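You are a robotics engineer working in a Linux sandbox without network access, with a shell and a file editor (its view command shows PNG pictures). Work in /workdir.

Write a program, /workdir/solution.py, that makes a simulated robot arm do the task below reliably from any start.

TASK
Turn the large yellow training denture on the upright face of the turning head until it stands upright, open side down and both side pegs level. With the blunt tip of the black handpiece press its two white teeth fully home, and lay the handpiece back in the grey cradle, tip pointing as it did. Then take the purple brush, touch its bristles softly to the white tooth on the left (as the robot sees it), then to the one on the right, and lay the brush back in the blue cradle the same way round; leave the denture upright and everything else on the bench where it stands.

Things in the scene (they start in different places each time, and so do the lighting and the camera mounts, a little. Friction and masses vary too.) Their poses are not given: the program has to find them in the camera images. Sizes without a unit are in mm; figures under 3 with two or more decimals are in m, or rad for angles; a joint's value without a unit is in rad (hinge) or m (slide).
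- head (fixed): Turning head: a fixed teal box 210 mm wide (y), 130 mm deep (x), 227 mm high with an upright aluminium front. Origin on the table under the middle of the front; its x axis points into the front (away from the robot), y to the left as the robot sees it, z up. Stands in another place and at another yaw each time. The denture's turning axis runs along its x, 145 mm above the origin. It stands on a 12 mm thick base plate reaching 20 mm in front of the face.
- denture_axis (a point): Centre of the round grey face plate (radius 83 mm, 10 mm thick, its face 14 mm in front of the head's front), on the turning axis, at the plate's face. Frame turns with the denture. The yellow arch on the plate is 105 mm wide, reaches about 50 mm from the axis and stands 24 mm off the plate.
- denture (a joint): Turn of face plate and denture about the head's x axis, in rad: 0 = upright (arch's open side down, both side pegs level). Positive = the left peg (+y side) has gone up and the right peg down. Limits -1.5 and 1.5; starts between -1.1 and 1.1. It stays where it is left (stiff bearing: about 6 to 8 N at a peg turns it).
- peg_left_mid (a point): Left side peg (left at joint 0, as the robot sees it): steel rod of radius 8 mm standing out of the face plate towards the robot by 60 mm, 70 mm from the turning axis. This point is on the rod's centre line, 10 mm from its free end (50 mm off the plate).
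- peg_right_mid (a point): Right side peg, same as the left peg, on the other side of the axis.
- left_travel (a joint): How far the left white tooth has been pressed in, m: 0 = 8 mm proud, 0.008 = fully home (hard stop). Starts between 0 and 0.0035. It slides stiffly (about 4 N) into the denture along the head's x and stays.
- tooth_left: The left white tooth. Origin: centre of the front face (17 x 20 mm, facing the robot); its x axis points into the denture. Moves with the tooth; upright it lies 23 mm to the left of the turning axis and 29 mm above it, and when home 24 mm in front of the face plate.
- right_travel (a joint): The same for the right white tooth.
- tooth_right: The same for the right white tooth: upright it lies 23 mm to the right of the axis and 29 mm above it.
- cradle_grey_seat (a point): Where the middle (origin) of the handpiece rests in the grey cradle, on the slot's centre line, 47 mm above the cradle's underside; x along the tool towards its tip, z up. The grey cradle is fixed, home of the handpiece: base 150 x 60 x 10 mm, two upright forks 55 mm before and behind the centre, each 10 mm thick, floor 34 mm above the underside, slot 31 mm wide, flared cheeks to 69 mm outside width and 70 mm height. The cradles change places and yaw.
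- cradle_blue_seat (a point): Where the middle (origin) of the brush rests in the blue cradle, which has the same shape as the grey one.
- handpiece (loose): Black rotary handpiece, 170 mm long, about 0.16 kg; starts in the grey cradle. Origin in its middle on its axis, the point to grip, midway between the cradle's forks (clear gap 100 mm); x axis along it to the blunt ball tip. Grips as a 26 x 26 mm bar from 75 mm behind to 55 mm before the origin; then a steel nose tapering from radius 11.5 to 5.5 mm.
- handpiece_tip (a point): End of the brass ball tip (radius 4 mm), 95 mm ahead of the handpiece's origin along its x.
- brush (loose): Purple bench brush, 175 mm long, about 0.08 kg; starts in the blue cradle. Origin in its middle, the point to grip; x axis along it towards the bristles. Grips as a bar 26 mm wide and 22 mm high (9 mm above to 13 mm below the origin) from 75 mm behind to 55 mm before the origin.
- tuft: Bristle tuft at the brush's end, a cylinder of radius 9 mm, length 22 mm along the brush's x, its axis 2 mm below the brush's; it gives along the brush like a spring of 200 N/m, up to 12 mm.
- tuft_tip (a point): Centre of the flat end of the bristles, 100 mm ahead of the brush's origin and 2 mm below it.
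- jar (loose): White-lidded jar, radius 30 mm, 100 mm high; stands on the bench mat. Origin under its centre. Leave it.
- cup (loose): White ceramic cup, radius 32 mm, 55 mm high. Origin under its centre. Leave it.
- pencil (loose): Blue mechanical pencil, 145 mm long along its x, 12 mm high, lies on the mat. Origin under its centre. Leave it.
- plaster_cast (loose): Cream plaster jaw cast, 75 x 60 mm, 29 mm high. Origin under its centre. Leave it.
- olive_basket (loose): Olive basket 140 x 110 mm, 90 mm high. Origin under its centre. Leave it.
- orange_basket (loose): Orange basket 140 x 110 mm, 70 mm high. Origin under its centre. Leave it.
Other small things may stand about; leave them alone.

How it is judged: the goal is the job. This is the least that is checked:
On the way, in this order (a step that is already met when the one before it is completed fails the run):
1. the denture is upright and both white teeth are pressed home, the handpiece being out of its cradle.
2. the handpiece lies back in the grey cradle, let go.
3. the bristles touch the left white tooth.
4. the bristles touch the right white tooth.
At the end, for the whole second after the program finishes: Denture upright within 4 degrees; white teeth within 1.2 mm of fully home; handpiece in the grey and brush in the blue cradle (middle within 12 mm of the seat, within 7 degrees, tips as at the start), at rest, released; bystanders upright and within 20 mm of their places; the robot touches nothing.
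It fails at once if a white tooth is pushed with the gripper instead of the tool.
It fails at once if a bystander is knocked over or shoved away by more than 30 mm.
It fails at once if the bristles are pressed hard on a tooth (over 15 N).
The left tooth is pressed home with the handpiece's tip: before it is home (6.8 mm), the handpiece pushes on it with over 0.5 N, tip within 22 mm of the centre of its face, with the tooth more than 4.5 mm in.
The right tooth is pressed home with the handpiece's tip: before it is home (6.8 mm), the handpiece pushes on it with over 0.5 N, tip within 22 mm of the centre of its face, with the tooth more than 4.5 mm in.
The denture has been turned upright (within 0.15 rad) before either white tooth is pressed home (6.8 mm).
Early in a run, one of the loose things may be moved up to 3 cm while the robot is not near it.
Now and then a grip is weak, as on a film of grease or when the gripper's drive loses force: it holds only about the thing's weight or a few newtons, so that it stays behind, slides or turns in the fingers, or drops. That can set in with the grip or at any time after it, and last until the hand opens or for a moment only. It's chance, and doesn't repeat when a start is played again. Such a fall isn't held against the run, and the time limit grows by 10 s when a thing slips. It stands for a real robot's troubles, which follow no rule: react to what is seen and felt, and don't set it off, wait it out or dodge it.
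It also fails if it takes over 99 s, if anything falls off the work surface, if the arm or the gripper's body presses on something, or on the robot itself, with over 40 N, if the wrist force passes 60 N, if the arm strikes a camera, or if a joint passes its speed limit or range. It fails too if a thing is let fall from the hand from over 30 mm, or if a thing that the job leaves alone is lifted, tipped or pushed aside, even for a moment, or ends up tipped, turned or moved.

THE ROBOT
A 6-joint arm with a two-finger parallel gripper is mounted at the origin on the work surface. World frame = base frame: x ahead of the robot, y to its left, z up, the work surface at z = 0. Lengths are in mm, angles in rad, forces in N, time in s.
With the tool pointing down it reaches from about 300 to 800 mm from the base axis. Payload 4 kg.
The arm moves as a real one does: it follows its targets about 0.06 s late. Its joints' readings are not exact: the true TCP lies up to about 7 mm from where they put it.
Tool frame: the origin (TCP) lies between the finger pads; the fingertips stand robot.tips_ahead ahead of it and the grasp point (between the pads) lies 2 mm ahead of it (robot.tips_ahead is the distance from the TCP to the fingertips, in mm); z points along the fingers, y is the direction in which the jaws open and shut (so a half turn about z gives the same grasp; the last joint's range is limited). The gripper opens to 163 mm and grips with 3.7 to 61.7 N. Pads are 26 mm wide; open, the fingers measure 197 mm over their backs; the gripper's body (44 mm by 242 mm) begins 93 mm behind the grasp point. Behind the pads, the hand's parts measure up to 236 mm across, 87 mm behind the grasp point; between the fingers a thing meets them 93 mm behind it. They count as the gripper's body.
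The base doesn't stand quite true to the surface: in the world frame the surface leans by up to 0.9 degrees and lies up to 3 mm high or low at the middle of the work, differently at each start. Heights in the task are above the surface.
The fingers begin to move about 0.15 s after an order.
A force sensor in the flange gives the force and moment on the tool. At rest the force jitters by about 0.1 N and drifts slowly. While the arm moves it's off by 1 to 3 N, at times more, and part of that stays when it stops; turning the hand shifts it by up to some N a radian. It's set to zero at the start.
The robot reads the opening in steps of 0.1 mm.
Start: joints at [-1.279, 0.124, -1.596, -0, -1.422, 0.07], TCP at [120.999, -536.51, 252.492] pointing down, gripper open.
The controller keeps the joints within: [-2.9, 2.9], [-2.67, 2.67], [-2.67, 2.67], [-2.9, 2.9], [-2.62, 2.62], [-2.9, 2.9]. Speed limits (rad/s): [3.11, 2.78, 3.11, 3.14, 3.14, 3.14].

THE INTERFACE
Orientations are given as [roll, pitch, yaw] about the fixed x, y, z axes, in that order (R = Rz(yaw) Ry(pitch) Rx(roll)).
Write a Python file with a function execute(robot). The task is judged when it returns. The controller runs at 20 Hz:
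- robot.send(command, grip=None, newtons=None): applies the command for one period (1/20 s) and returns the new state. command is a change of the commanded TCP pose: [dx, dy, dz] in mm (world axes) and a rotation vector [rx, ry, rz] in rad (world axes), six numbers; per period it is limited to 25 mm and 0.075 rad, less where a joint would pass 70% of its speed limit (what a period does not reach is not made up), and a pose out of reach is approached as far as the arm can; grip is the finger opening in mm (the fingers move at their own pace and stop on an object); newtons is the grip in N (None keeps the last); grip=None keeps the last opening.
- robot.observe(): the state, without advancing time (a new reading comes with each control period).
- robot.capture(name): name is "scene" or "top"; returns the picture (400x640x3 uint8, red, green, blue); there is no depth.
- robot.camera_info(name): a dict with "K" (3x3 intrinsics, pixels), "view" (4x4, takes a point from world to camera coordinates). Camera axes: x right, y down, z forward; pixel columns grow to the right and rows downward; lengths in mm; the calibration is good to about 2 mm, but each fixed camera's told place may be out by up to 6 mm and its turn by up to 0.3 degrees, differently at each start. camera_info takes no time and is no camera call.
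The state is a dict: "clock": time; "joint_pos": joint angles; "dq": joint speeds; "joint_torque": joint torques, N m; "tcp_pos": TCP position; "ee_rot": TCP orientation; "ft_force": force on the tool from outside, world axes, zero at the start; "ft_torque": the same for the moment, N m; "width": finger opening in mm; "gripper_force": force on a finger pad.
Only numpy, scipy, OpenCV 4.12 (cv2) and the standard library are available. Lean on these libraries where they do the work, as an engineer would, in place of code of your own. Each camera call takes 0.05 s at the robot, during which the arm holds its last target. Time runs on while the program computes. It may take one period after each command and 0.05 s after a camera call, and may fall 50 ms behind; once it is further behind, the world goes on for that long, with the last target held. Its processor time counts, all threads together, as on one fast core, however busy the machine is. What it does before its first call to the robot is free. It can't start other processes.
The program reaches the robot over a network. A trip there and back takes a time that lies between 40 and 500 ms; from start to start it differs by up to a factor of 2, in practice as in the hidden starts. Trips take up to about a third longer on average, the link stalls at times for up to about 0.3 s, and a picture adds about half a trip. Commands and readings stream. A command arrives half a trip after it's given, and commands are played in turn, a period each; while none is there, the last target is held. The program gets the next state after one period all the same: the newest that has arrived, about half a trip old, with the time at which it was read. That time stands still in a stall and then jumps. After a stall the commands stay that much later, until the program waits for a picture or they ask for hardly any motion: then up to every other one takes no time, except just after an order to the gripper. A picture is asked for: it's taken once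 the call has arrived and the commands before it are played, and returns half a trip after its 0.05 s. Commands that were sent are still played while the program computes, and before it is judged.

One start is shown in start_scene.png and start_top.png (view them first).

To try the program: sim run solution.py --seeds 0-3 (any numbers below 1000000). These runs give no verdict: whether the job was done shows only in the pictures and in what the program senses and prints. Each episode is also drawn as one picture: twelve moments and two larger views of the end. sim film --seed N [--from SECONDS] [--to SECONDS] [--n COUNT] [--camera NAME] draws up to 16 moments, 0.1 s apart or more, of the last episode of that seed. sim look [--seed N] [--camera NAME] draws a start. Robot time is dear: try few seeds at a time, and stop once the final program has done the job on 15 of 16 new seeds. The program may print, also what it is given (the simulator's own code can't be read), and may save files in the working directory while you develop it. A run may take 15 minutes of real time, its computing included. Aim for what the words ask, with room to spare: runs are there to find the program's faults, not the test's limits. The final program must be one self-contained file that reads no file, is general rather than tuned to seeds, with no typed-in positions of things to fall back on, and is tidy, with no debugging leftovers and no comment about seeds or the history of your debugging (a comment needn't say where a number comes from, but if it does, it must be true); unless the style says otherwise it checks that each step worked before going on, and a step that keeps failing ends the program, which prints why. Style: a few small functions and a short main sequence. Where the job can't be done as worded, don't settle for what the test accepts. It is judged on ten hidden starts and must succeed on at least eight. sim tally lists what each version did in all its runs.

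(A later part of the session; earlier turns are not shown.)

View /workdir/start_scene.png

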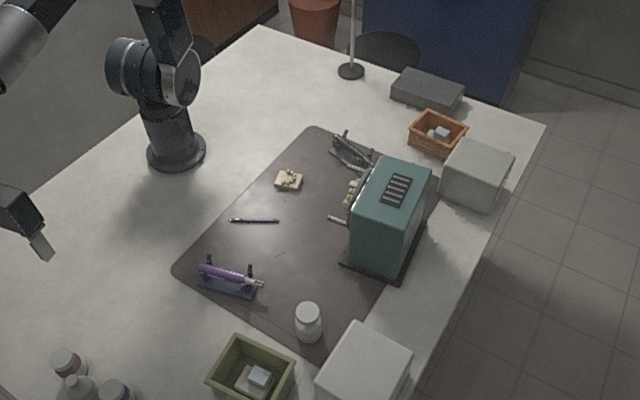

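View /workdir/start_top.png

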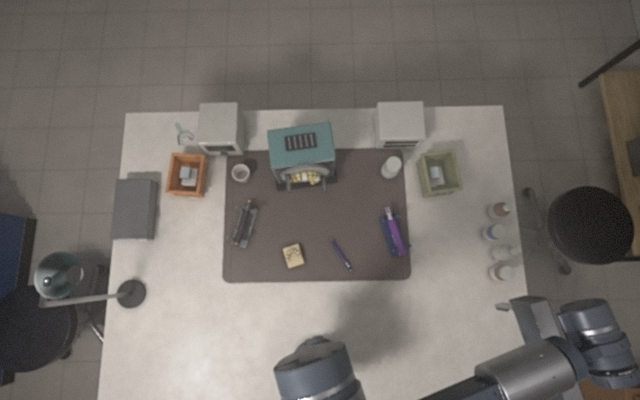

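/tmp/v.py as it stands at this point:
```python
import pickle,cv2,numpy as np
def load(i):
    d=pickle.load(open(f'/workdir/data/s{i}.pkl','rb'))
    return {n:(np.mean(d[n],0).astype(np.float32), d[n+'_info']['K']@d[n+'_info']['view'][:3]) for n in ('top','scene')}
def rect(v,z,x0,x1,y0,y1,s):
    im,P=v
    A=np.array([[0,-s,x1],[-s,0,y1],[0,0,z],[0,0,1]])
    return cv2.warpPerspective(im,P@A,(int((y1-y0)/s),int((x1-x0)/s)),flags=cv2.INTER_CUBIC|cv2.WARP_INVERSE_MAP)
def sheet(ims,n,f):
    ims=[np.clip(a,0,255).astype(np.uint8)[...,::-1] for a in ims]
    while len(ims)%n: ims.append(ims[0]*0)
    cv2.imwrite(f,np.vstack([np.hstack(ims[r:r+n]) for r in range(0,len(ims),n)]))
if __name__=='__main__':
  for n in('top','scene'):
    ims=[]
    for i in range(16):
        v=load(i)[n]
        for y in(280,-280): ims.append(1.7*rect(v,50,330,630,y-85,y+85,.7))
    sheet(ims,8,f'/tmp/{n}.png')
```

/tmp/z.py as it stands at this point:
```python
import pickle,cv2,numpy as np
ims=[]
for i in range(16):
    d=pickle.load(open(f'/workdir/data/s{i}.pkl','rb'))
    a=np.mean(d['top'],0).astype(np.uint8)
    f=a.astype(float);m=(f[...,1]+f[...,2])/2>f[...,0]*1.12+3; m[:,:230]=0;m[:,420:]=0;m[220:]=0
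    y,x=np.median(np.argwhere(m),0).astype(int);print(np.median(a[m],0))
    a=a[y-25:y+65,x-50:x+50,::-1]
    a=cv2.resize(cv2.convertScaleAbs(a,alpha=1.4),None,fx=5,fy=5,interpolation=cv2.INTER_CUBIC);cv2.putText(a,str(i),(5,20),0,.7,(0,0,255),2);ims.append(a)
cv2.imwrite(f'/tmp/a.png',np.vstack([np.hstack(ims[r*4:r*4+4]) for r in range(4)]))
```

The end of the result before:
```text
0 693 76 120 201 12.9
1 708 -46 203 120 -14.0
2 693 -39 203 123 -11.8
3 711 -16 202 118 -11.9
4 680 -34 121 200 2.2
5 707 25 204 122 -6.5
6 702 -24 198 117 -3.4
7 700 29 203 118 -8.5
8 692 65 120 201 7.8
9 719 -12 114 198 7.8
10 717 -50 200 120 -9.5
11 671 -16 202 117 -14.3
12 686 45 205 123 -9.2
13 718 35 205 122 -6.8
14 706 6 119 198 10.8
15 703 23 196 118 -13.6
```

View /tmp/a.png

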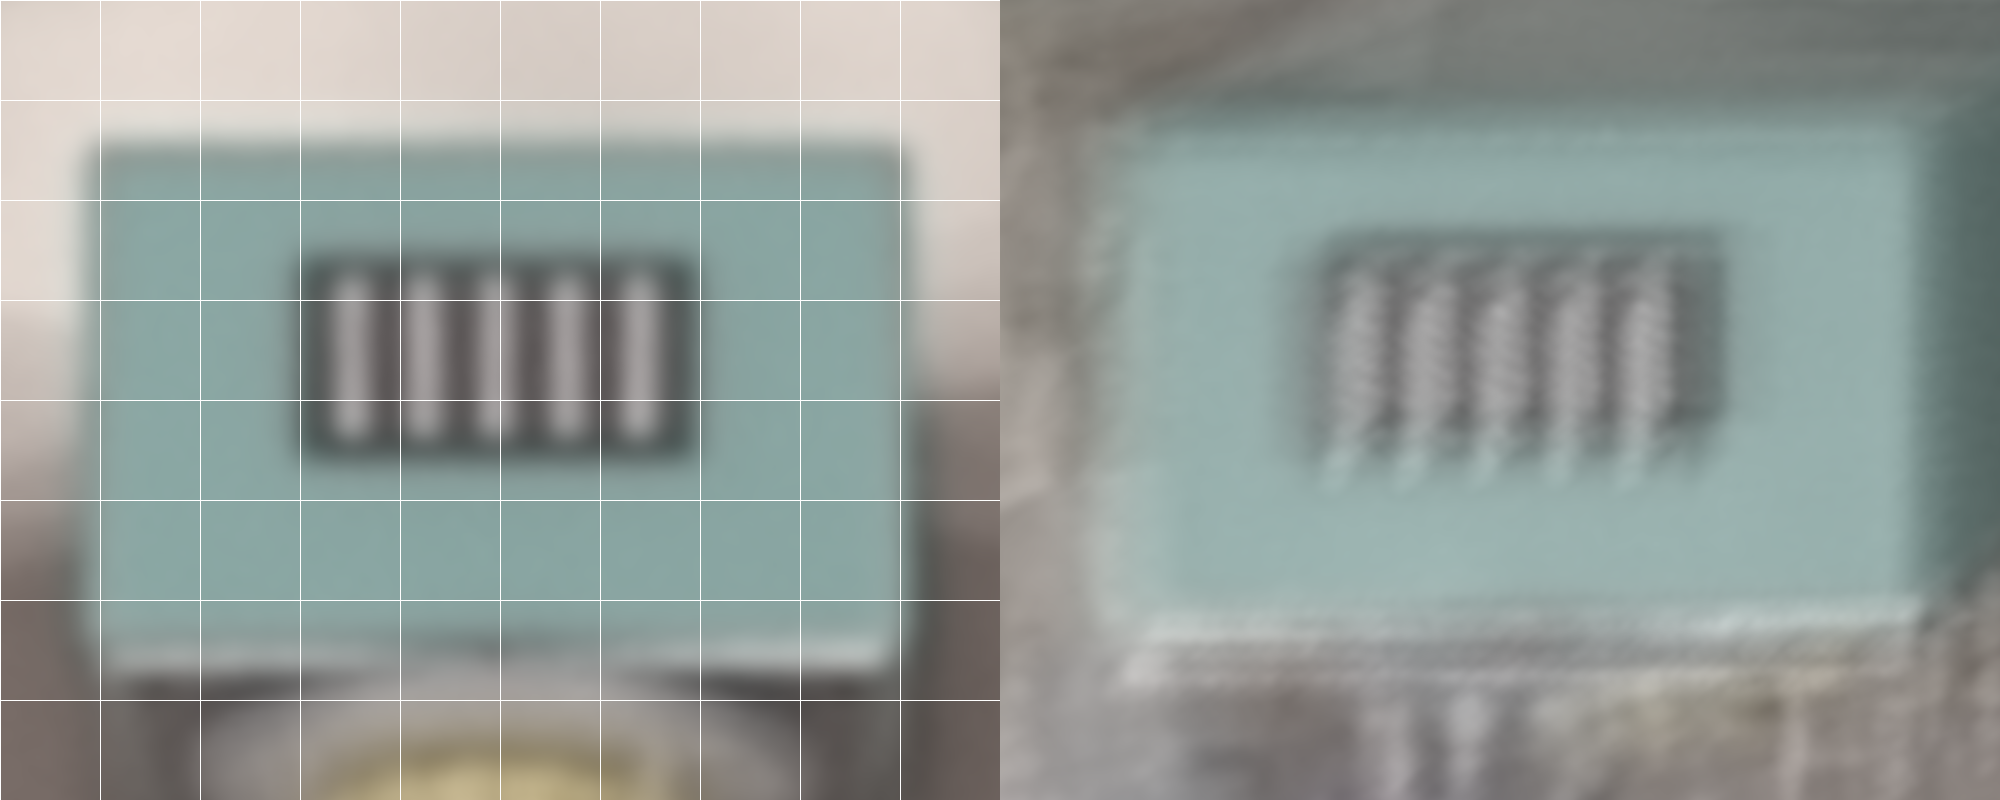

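```bash
cd /workdir; cat > vis.py <<'E'
import cv2
import numpy as np
from scipy.ndimage import map_coordinates, maximum_filter
from scipy.optimize import minimize
from scipy.spatial.transform import Rotation

HEAD_HEIGHT, HEAD_DEPTH = 227.0, 130.0
AXIS_Z, PLATE_X = 145.0, -14.0
PEG_ORBIT, PEG_RADIUS = 70.0, 8.0
TOOTH_Y, TOOTH_Z = 23.0, 29.0
SEAT_Z = 47.0
WORKSPACE = (250, 850, -450, 450)

class Failure(Exception):
    pass

def frame(x, y, z, yaw=0.0, pitch=0.0, roll=0.0):
    pose = np.eye(4)
    pose[:3, :3] = Rotation.from_euler("xyz", [roll, pitch, yaw]).as_matrix()
    pose[:3, 3] = x, y, z
    return pose

def heading(pose):
    return np.arctan2(pose[1, 0], pose[0, 0])

class View:
    def __init__(self, image, P):
        self.P = P
        r, g, b = np.moveaxis(np.log(cv2.GaussianBlur(image, (0, 0), 0.6) + 10), 2, 0)
        self.maps = dict(light=(r + g + b) / 3, teal=np.minimum(g, b) - r,
                         yellow=(r + g) / 2 - b, purple=(r + b) / 2 - g, red=r-(g+b)/2)

    def sample(self, colour, points):
        q = points @ self.P[:, :3].T + self.P[:, 3]
        return map_coordinates(self.maps[colour], [q[..., 1] / q[..., 2], q[..., 0] / q[..., 2]], order=1, mode="nearest")

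    def plan(self, colour, z, step=2.0):
        x0, x1, y0, y1 = WORKSPACE
        grid = np.stack(np.meshgrid(np.arange(x0, x1, step), np.arange(y0, y1, step), [z], indexing="ij"), -1)[:, :, 0]
        return self.sample(colour, grid), grid

    def contrasts(self, pattern, poses):
        def mean(colour, points):
            world = np.einsum("...ij,nj->...ni", poses[..., :3, :3], points) + poses[..., None, :3, 3]
            return self.sample(colour, world).mean(-1)
        return np.array([(mean(colour, more) - mean(colour, less)) / unit for colour, unit, more, less in pattern])

    def score(self, pattern, poses):
        c = self.contrasts(pattern, poses)
        return np.mean(1 - np.exp(-c), 0)

def patch(xs, ys, zs=(0,)):
    return np.stack(np.meshgrid(xs, ys, zs), -1).reshape(-1, 3).astype(float)

BAR = np.linspace(-62, 44, 12)
HANDPIECE = [
    ("yellow", 0.25, patch([-72], [-6, 0, 6]), np.vstack([patch([-84, -60], [-6, 0, 6]), patch([-72], [-19, 19])])),
    ("yellow", 0.12, patch([87, 91], [0]), patch([87, 91], [-9, 9])),
    ("light", 0.4, patch(BAR, [17]), patch(BAR, [-9, 9])),
    ("light", 0.4, patch(BAR, [-17]), patch(BAR, [-9, 9])),
    ("light", 0.5, patch([60, 66], [-3, 3]), patch([42, 48], [-7, 7])),
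]
BRUSH = [
    ("purple", 0.4, patch(BAR, [-8, 0, 8]), patch(BAR, [17])),
    ("purple", 0.4, patch(BAR, [-8, 0, 8]), patch(BAR, [-17])),
    ("purple", 0.4, patch([-70], [-6, 0, 6]), patch([-80], [-6, 0, 6])),
    ("light", 0.5, patch([62, 70, 78, 86, 94], [0]), patch([62, 70, 78, 86, 94], [-16, 16])),
    ("purple", 0.4, patch([45], [-4, 4]), patch([60], [-4, 4])),
]

def refine(view, pattern, pose, moves):
    """moves: rows of frame() args"""
    moved = lambda p: pose @ frame(*(p @ moves))
    n = len(moves)
    fit = minimize(lambda p: -view.score(pattern, moved(p)), np.zeros(n), method="Nelder-Mead",
                   options=dict(initial_simplex=np.vstack([np.zeros(n), np.eye(n)]), xatol=0.05, fatol=1e-3))
    return moved(fit.x), -fit.fun

IN_PLANE = np.diag([3, 3, 0, 0.03])[[0, 1, 3]]

def find_head(view):
    teal, grid = view.plan("teal", HEAD_HEIGHT)
    teal = cv2.GaussianBlur(teal, (0, 0), 1)
    level = np.percentile(teal[cv2.blur(teal, (30, 30)) > 0.1], 75)
    _, labels, stats, _ = cv2.connectedComponentsWithStats((teal > level / 2).astype(np.uint8))
    top = grid[labels == 1 + np.argmax(stats[1:, cv2.CC_STAT_AREA])]
    centre, size, angle = cv2.minAreaRect(top[:, :2].astype(np.float32))
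    pose = frame(*centre, HEAD_HEIGHT, np.radians((angle + 45) % 90 - 45))
    wide, deep = np.linspace(-90, 90, 19), np.linspace(-45, 50, 10)
    outline = [("teal", 0.3, patch([59], wide), patch([69], wide)),
               ("teal", 0.3, patch([-57], wide), patch([-67], wide)),
               ("teal", 0.3, patch(deep, [-99, 99]), patch(deep, [-109, 109])),
               ("light", 1.0, patch([-19, 39], wide / 2), patch([-12, 32], wide / 2)),
               ("light", 1.0, patch(np.linspace(-10,30,6), [-54, 54]), patch(np.linspace(-10,30,6), [-46, 46]))]
    p2, s = refine(view, outline, pose, IN_PLANE)
    d=np.linalg.inv(pose)@p2
    return p2 @ frame(-HEAD_DEPTH / 2 - 1, 0, -HEAD_HEIGHT)

def find_turn(view, head):
    angles = np.arange(-1.3, 1.3, 0.02)
    along = np.linspace(-56, -34, 6)
    total = []
    for a in angles:
        pattern = []
        for side in (1, -1):
            y, z = side * PEG_ORBIT * np.cos(a), side * PEG_ORBIT * np.sin(a)
            pattern.append(("light", 0.3, patch(along, [y], [z]), patch(along, [y - 12, y + 12], [z])))
            pattern.append(("light", 0.5, patch([-55], [y], [z]), patch([-67], [y], [z])))
        R = frame(0, 0, 0, roll=a)[:3, :3]
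        white = patch([-18, -24], [-TOOTH_Y, TOOTH_Y], [TOOTH_Z + 4]) @ R.T
        gum = np.vstack([patch([-14, -20], [-7, 7], [TOOTH_Z + 12]), patch([-14,-20], [-38, 38], [15])]) @ R.T
        pattern.append(("yellow", 0.3, gum, white))
        total.append(view.score(pattern, head @ frame(PLATE_X, 0, AXIS_Z)))
    return angles[np.argmax(total)], np.array(total)

def find_tool(view, pattern, colour, anchor, z, count=25):
    plan, grid = view.plan(colour, z, 3.0)
    blobs = cv2.GaussianBlur(plan, (0, 0), 1.5) - cv2.GaussianBlur(plan, (0, 0), 5)
    peaks = blobs == maximum_filter(blobs, 5)
    spots = grid[peaks][np.argsort(-blobs[peaks])[:count]]
    turns = np.array([frame(0, 0, 0, a) @ frame(-x, 0, 0) for a in np.arange(-np.pi, np.pi, 0.05) for x in anchor])
    poses = np.array([frame(*spot) for spot in spots])[:, None] @ turns
    scores = view.score(pattern, poses)
    best = np.argsort(-scores.max(1))[:3]
    res=[refine(view, pattern, poses[i, scores[i].argmax()], IN_PLANE) for i in best]
    return sorted(res,key=lambda r:-r[1])
E
cat > /tmp/t.py <<'E'
import sys,time; sys.path[:0]=['/tmp','/workdir']
from v import *; from vis import *
ims=[];tl=[]
for i in range(16):
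    v=load(i)['top']; t=time.time(); V=View(*v)
    H=find_head(V); a,tot=find_turn(V,H);t1=time.time()
    hp=find_tool(V,HANDPIECE,'yellow',[-72],52,60);t2=time.time(); br=find_tool(V,BRUSH,'purple',range(-70,50,10),52,3)
    print(i,H[:2,3].round(),np.degrees(heading(H)).round(1),'a %.2f %.2f'%(a,tot.max()),[round(r[1],2) for r in hp],V.contrasts(HANDPIECE,hp[0][0]).round(1),[round(r[1],2) for r in br],np.round([t1-t,t2-t1,time.time()-t2],2))
    im=rect((v[0],v[1]@H),145,-110,30,-110,110,.5)*1.4
    Hm=np.linalg.inv(v[1]@H@np.array([[0,-.5,30],[-.5,0,110],[0,0,145],[0,0,1]]))
    D=H@frame(-14,0,145,roll=a)
    for p in [(-60,70,0),(-60,-70,0),(0,70,0),(0,-70,0),(-28,23,29),(-28,-23,29)]:
        q=Hm@v[1]@D@np.r_[p,1];cv2.circle(im,tuple((q[:2]/q[2]).astype(int)),3,(255,0,0),-1)
    for k in range(len(tot)): cv2.circle(im,(k*3+20,int(278-max(tot[k],0)*60)),1,(0,255,0))
    ims.append(im)
    for T in(hp[0][0],br[0][0]):
        im=rect((v[0],v[1]@T),0,-100,120,-30,30,.5)*1.7
        im[::6,60]=(0,255,0)
        for x in(-75,55,95): im[(120-x)*2,::4]=(0,255,0)
        tl.append(im)
sheet(ims,4,'/tmp/a.png');sheet(tl,16,'/tmp/b.png')
E
python3 /tmp/t.py
```

View /tmp/a.png

View /tmp/b.png

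```text
0 [629.  61.] 13.1 a 0.08 0.40 [np.float64(0.45), np.float64(0.36), np.float64(0.36)] [ 0.7 -0.   1.   0.5  1.3] [np.float64(0.44), np.float64(0.44), np.float64(0.44)] [0.17 0.27 0.27]
1 [643. -30.] -13.5 a -0.56 0.35 [np.float64(0.43), np.float64(0.39), np.float64(0.35)] [0.6 0.  0.7 0.5 1.5] [np.float64(0.42), np.float64(0.42), np.float64(0.42)] [0.15 0.28 0.32]
2 [629. -25.] -11.9 a 0.12 0.58 [np.float64(0.44), np.float64(0.44), np.float64(0.42)] [0.6 0.  0.7 0.6 1.7] [np.float64(0.42), np.float64(0.42), np.float64(0.31)] [0.18 0.32 0.26]
3 [646.  -1.] -11.2 a -0.62 0.36 [np.float64(0.39), np.float64(0.37), np.float64(0.37)] [0.3 0.1 0.6 1.2 0.7] [np.float64(0.45), np.float64(0.45), np.float64(0.45)] [0.14 0.27 0.26]
4 [614. -35.] 2.2 a 0.84 0.61 [np.float64(0.43), np.float64(0.41), np.float64(0.37)] [ 1.2 -0.   0.   0.9  1.8] [np.float64(0.41), np.float64(0.41), np.float64(0.32)] [0.14 0.25 0.26]
5 [642.  33.] -6.4 a -0.42 0.22 [np.float64(0.41), np.float64(0.4), np.float64(0.36)] [0.4 0.  0.7 0.5 1.5] [np.float64(0.43), np.float64(0.43), np.float64(0.43)] [0.14 0.26 0.26]
6 [635. -21.] -3.0 a -0.96 0.49 [np.float64(0.32), np.float64(0.26), np.float64(0.25)] [0.2 0.1 0.5 0.4 0.7] [np.float64(0.39), np.float64(0.39), np.float64(0.39)] [0.15 0.25 0.28]
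7 [635.  43.] -7.4 a -0.88 0.48 [np.float64(0.42), np.float64(0.42), np.float64(0.37)] [1.4 0.  0.6 0.3 1.1] [np.float64(0.44), np.float64(0.44), np.float64(0.44)] [0.15 0.26 0.27]
8 [628.  56.] 7.8 a 0.54 0.60 [np.float64(0.4), np.float64(0.38), np.float64(0.37)] [0.6 0.  0.4 0.8 0.9] [np.float64(0.4), np.float64(0.4), np.float64(0.14)] [0.15 0.26 0.26]
9 [654. -22.] 7.6 a -0.38 0.50 [np.float64(0.38), np.float64(0.37), np.float64(0.35)] [0.5 0.  0.6 0.4 1.1] [np.float64(0.44), np.float64(0.44), np.float64(0.44)] [0.15 0.26 0.27]
10 [652. -38.] -9.8 a 0.24 0.32 [np.float64(0.37), np.float64(0.35), np.float64(0.32)] [ 0.3 -0.   0.7  0.5  1. ] [np.float64(0.39), np.float64(0.39), np.float64(0.39)] [0.15 0.26 0.27]
11 [609.   1.] -13.3 a -0.36 0.56 [np.float64(0.35), np.float64(0.34), np.float64(0.33)] [0.3 0.  0.6 0.5 1. ] [np.float64(0.43), np.float64(0.43), np.float64(0.43)] [0.14 0.24 0.26]
12 [621.  57.] -9.2 a 0.20 0.77 [np.float64(0.48), np.float64(0.46), np.float64(0.46)] [0.4 0.  0.5 1.2 2.8] [np.float64(0.43), np.float64(0.43), np.float64(0.43)] [0.14 0.26 0.27]
13 [653.  44.] -6.4 a 0.56 0.47 [np.float64(0.36), np.float64(0.35), np.float64(0.34)] [ 0.5 -0.   0.7  0.3  1.1] [np.float64(0.33), np.float64(0.33), np.float64(0.33)] [0.14 0.26 0.27]
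14 [642. -10.] 10.4 a 0.28 0.64 [np.float64(0.54), np.float64(0.54), np.float64(0.37)] [1.4 0.  1.  0.7 1.9] [np.float64(0.41), np.float64(0.41), np.float64(0.25)] [0.15 0.26 0.27]
15 [638.  38.] -12.8 a -1.02 0.63 [np.float64(0.38), np.float64(0.34), np.float64(0.31)] [ 0.5 -0.   0.6  0.4  1.4] [np.float64(0.3), np.float64(0.3), np.float64(0.23)] [0.15 0.26 0.27]
```

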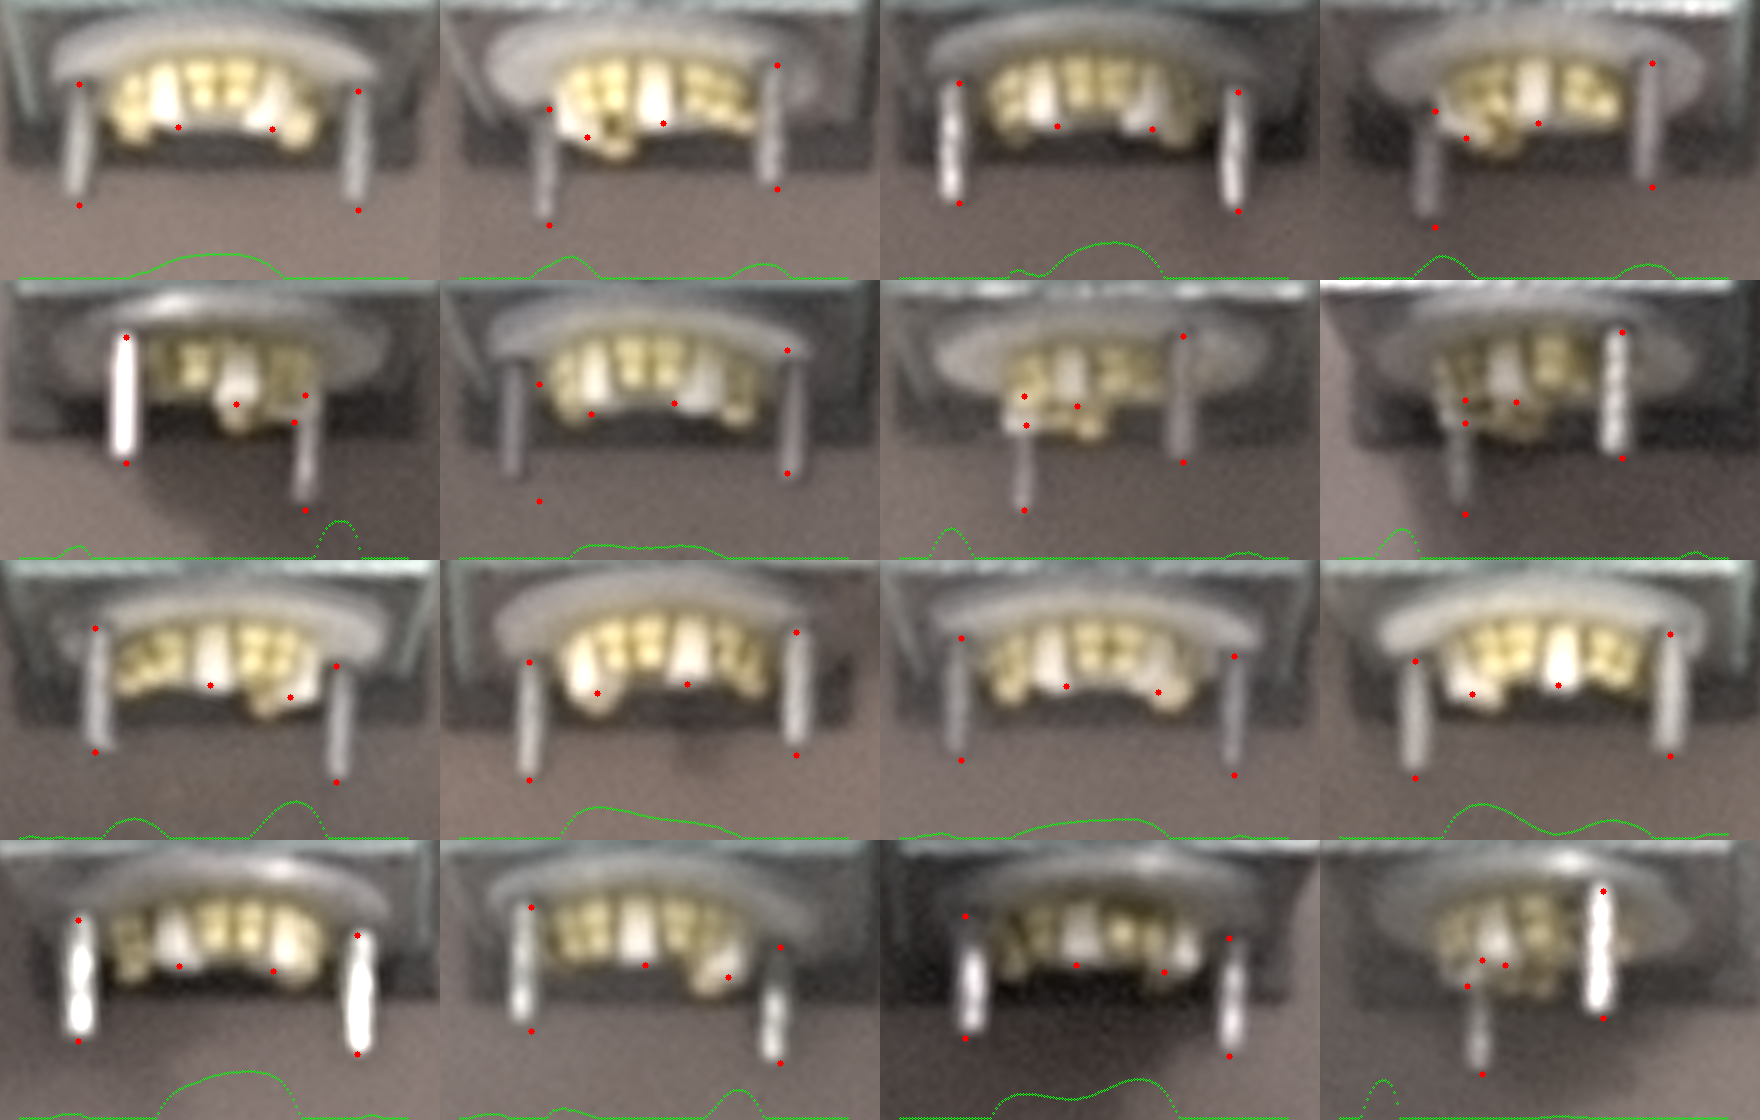

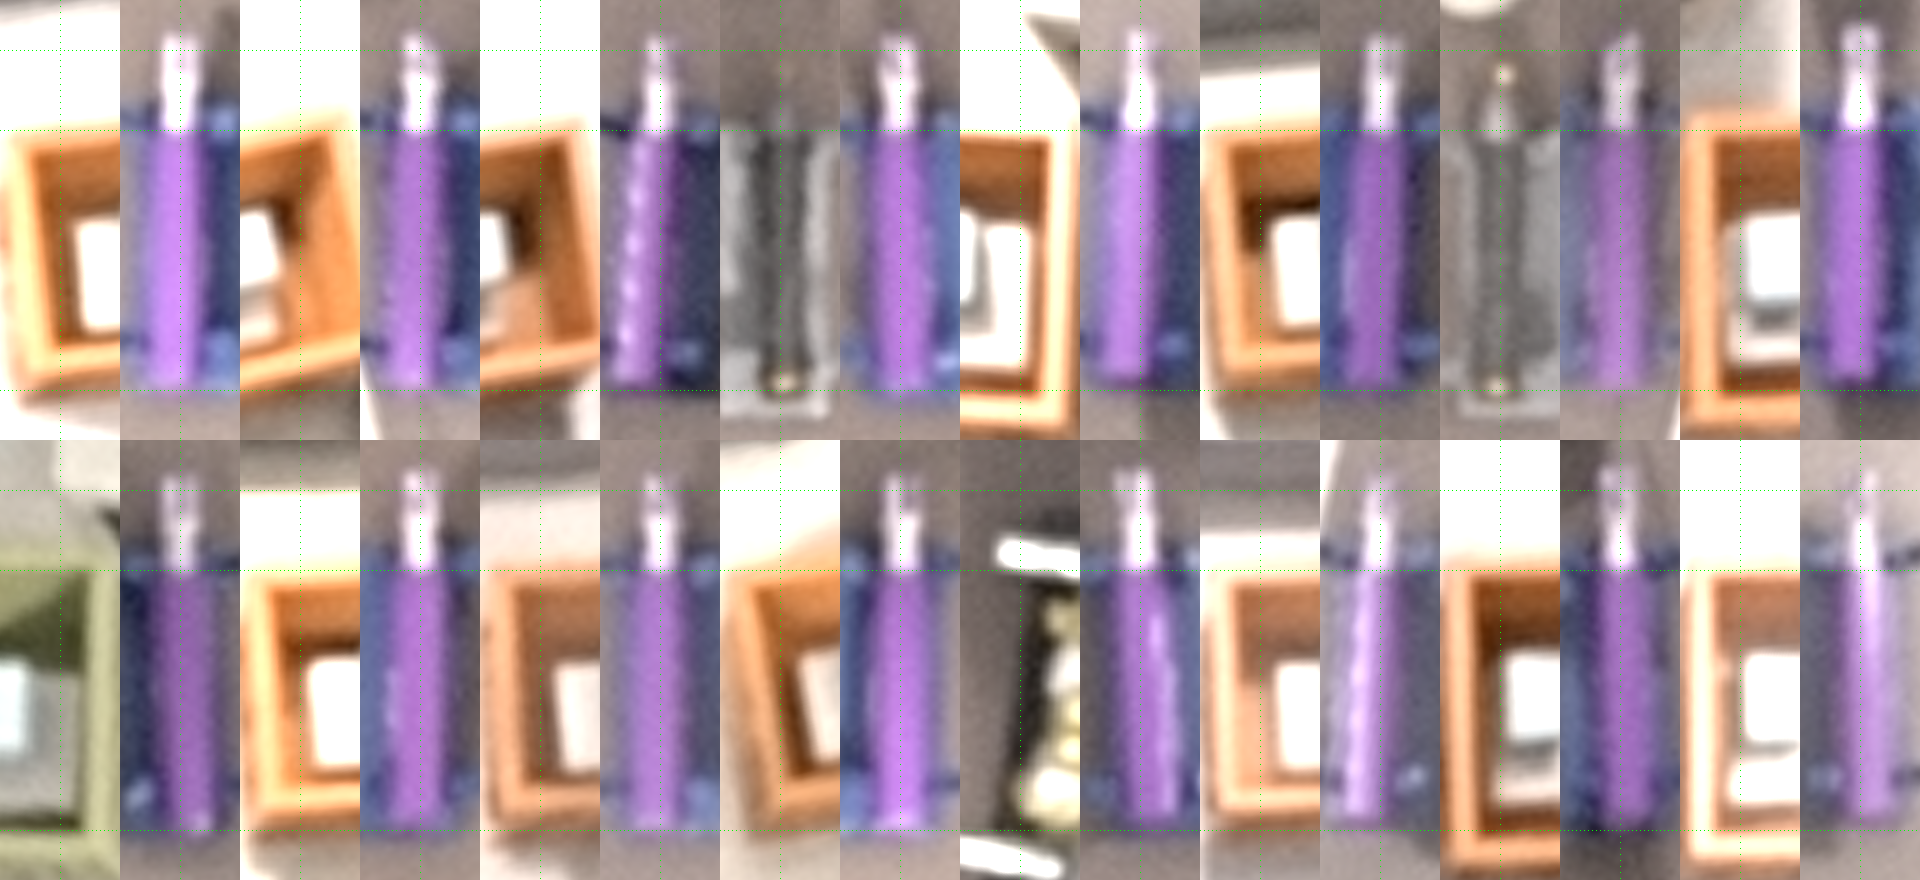

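```bash
cd /workdir; python3 - <<'E'
s=open('vis.py').read()
a=s.index('BAR =');b=s.index('def refine')
s=s[:a]+'''BAR = np.linspace(-58, 42, 11)
HANDPIECE = [
    ("yellow", 0.12, patch([-72], [-4, 4]), np.vstack([patch([-90, -54], [-4, 4]), patch([-72], [-20, 20])])),
    ("light", 0.2, patch([-72], [-4, 4]), patch([-62], [-4, 4])),
    ("black", 0.2, patch(BAR, [-8, 8]), patch(BAR, [18, 40])),
    ("black", 0.2, patch(BAR, [-8, 8]), patch(BAR, [-18, -40])),
    ("light", 0.4, patch([59, 65], [-3, 3]), patch([42, 48], [-7, 7])),
    ("light", 0.2, patch([62, 68, 74, 88, 91], [0]), patch([62, 68, 74, 88, 91], [-11, 11])),
]
BRUSH = [
    ("purple", 0.25, patch(BAR, [-5, 5]), patch(BAR, [22])),
    ("purple", 0.25, patch(BAR, [-5, 5]), patch(BAR, [-22])),
    ("purple", 0.25, patch([-64], [-5, 5]), patch([-86], [-5, 5])),
    ("light", 0.5, patch([62, 70, 78, 86, 94], [-3, 3]), patch([62, 70, 78, 86, 94], [-14, 14])),
    ("light", 0.4, patch([59], [-4, 4]), patch([49], [-4, 4])),
]

'''+s[b:]
s=s.replace("red=r-(g+b)/2)","black=-(r + g + b) / 3 - 2 * (np.maximum.reduce([r, g, b]) - np.minimum.reduce([r, g, b])))")
s=s.replace("return np.mean(1 - np.exp(-c), 0)","return np.exp(-np.mean(np.logaddexp(0, 2 - 4 * c), 0) ) * (1+0.1*np.minimum(c,3).mean(0))")
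a=s.index('def find_turn');b=s.index('def find_tool')
s=s[:a]+'''def find_turn(view, head):
    along = np.linspace(-56, -34, 6)
    shifts = np.array([head @ frame(PLATE_X + dx, dy, AXIS_Z) for dx in range(-2, 7, 2) for dy in range(-4, 5)])
    angles = np.arange(-1.3, 1.3, 0.025)
    total = []
    for a in angles:
        pattern = []
        for side in (1, -1):
            y, z = side * PEG_ORBIT * np.cos(a), side * PEG_ORBIT * np.sin(a)
            pattern.append(("light", 0.3, patch(along, [y], [z]), patch(along, [y - 11, y + 11], [z])))
            pattern.append(("light", 0.3, patch([-56], [y], [z]), patch([-66], [y], [z])))
        R = frame(0, 0, 0, roll=a)[:3, :3]
        white = patch([-18, -24], [-TOOTH_Y, TOOTH_Y], [TOOTH_Z + 4]) @ R.T
        gum = np.vstack([patch([-14, -20], [-7, 7], [TOOTH_Z + 12]), patch([-14,-20], [-38, 38], [15])]) @ R.T
        pattern += [("yellow", 0.15, gum, white), ("light", 0.25, white, gum)]
        total.append(np.tanh(view.contrasts(pattern, shifts)/2).mean(0))
    total=np.array(total)
    i,j=np.unravel_index(total.argmax(),total.shape)
    return angles[i], total.max(1), shifts[j]

'''+s[b:]
open('vis.py','w').write(s)
t=open('/tmp/t.py').read()
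t=t.replace("a,tot=","a,tot,D0=").replace("D=H@frame(-14,0,145,roll=a)","D=D0@frame(0,0,0,roll=a)").replace("[round(r[1],2) for r in hp]","(np.linalg.inv(H)@D0)[:2,3].round(),np.round([r[1] for r in hp],2)").replace("[round(r[1],2) for r in br]","np.round([r[1] for r in br],2)")
open('/tmp/t.py','w').write(t)
E
python3 /tmp/t.py
```

View /tmp/a.png

View /tmp/b.png

```text
0 [629.  61.] 13.2 a 0.07 0.48 [-8.  3.] [1.07 0.95 0.91] [0.8 1.6 1.9 1.7 1.4 1.1] [0.98 0.98 0.98] [0.31 0.35 0.27]
1 [643. -30.] -13.6 a -0.58 0.45 [-8.  3.] [1.01 0.83 0.71] [0.8 1.6 1.8 0.9 1.2 1.1] [0.97 0.97 0.97] [0.24 0.3  0.23]
2 [629. -25.] -11.8 a 0.10 0.68 [-10.   4.] [0.96 0.93 0.85] [0.8 1.5 1.4 0.7 1.2 1.1] [0.9  0.9  0.57] [0.21 0.34 0.24]
3 [646.  -1.] -11.2 a -0.60 0.49 [-8.  3.] [0.93 0.88 0.82] [0.7 1.3 1.6 2.8 0.9 0.6] [0.99 0.99 0.99] [0.21 0.34 0.24]
4 [614. -35.] 2.1 a 0.82 0.67 [-8.  1.] [0.96 0.95 0.85] [1.6 1.4 1.5 1.1 1.1 0.5] [0.93 0.93 0.61] [0.21 0.31 0.25]
5 [642.  33.] -6.4 a -0.00 0.43 [-8.  4.] [0.95 0.83 0.71] [0.8 1.8 2.6 0.6 1.2 0.8] [0.97 0.97 0.97] [0.21 0.35 0.24]
6 [635. -21.] -3.0 a -0.98 0.41 [-10.   1.] [0.96 0.7  0.69] [0.5 1.4 1.7 1.  1.1 1.4] [0.88 0.88 0.88] [0.21 0.31 0.24]
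7 [635.  43.] -7.3 a -0.88 0.57 [-8.  3.] [1.13 0.8  0.78] [0.9 2.2 1.5 2.1 2.1 1.8] [1. 1. 1.] [0.22 0.3  0.26]
8 [628.  56.] 7.9 a 0.52 0.55 [-10.   0.] [1.04 0.81 0.76] [0.8 1.5 1.4 1.4 1.5 1.1] [0.94 0.94 0.3 ] [0.21 0.31 0.25]
9 [654. -22.] 7.6 a -0.40 0.53 [-8.  1.] [0.87 0.84 0.74] [0.8 2.2 1.6 0.9 0.5 0.7] [0.97 0.97 0.97] [0.22 0.3  0.25]
10 [652. -38.] -9.8 a 0.12 0.40 [-8.  3.] [0.93 0.61 0.61] [0.7 1.4 1.5 0.8 0.9 1.1] [0.9 0.9 0.9] [0.21 0.33 0.25]
11 [609.   1.] -13.3 a -0.38 0.55 [-8.  0.] [0.98 0.91 0.69] [0.7 1.4 2.3 0.7 1.6 1.2] [0.99 0.99 0.99] [0.21 0.31 0.23]
12 [621.  57.] -9.2 a 0.20 0.75 [-10.   0.] [0.91 0.8  0.78] [0.9 1.3 0.9 1.7 1.4 0.4] [0.95 0.95 0.95] [0.21 0.37 0.3 ]
13 [653.  44.] -6.4 a 0.55 0.61 [-8.  4.] [0.99 0.63 0.62] [0.7 1.7 1.4 1.  1.2 0.9] [0.74 0.74 0.74] [0.27 0.48 0.43]
14 [642. -10.] 10.3 a 0.35 0.66 [-8. -4.] [1.07 0.79 0.78] [0.7 1.5 1.5 1.7 1.7 1.5] [0.97 0.97 0.47] [0.39 0.4  0.28]
15 [638.  38.] -12.8 a -1.00 0.59 [-10.   2.] [0.98 0.76 0.71] [0.6 1.1 1.1 1.2 1.5 1.3] [0.64 0.64 0.64] [0.22 0.32 0.28]
```

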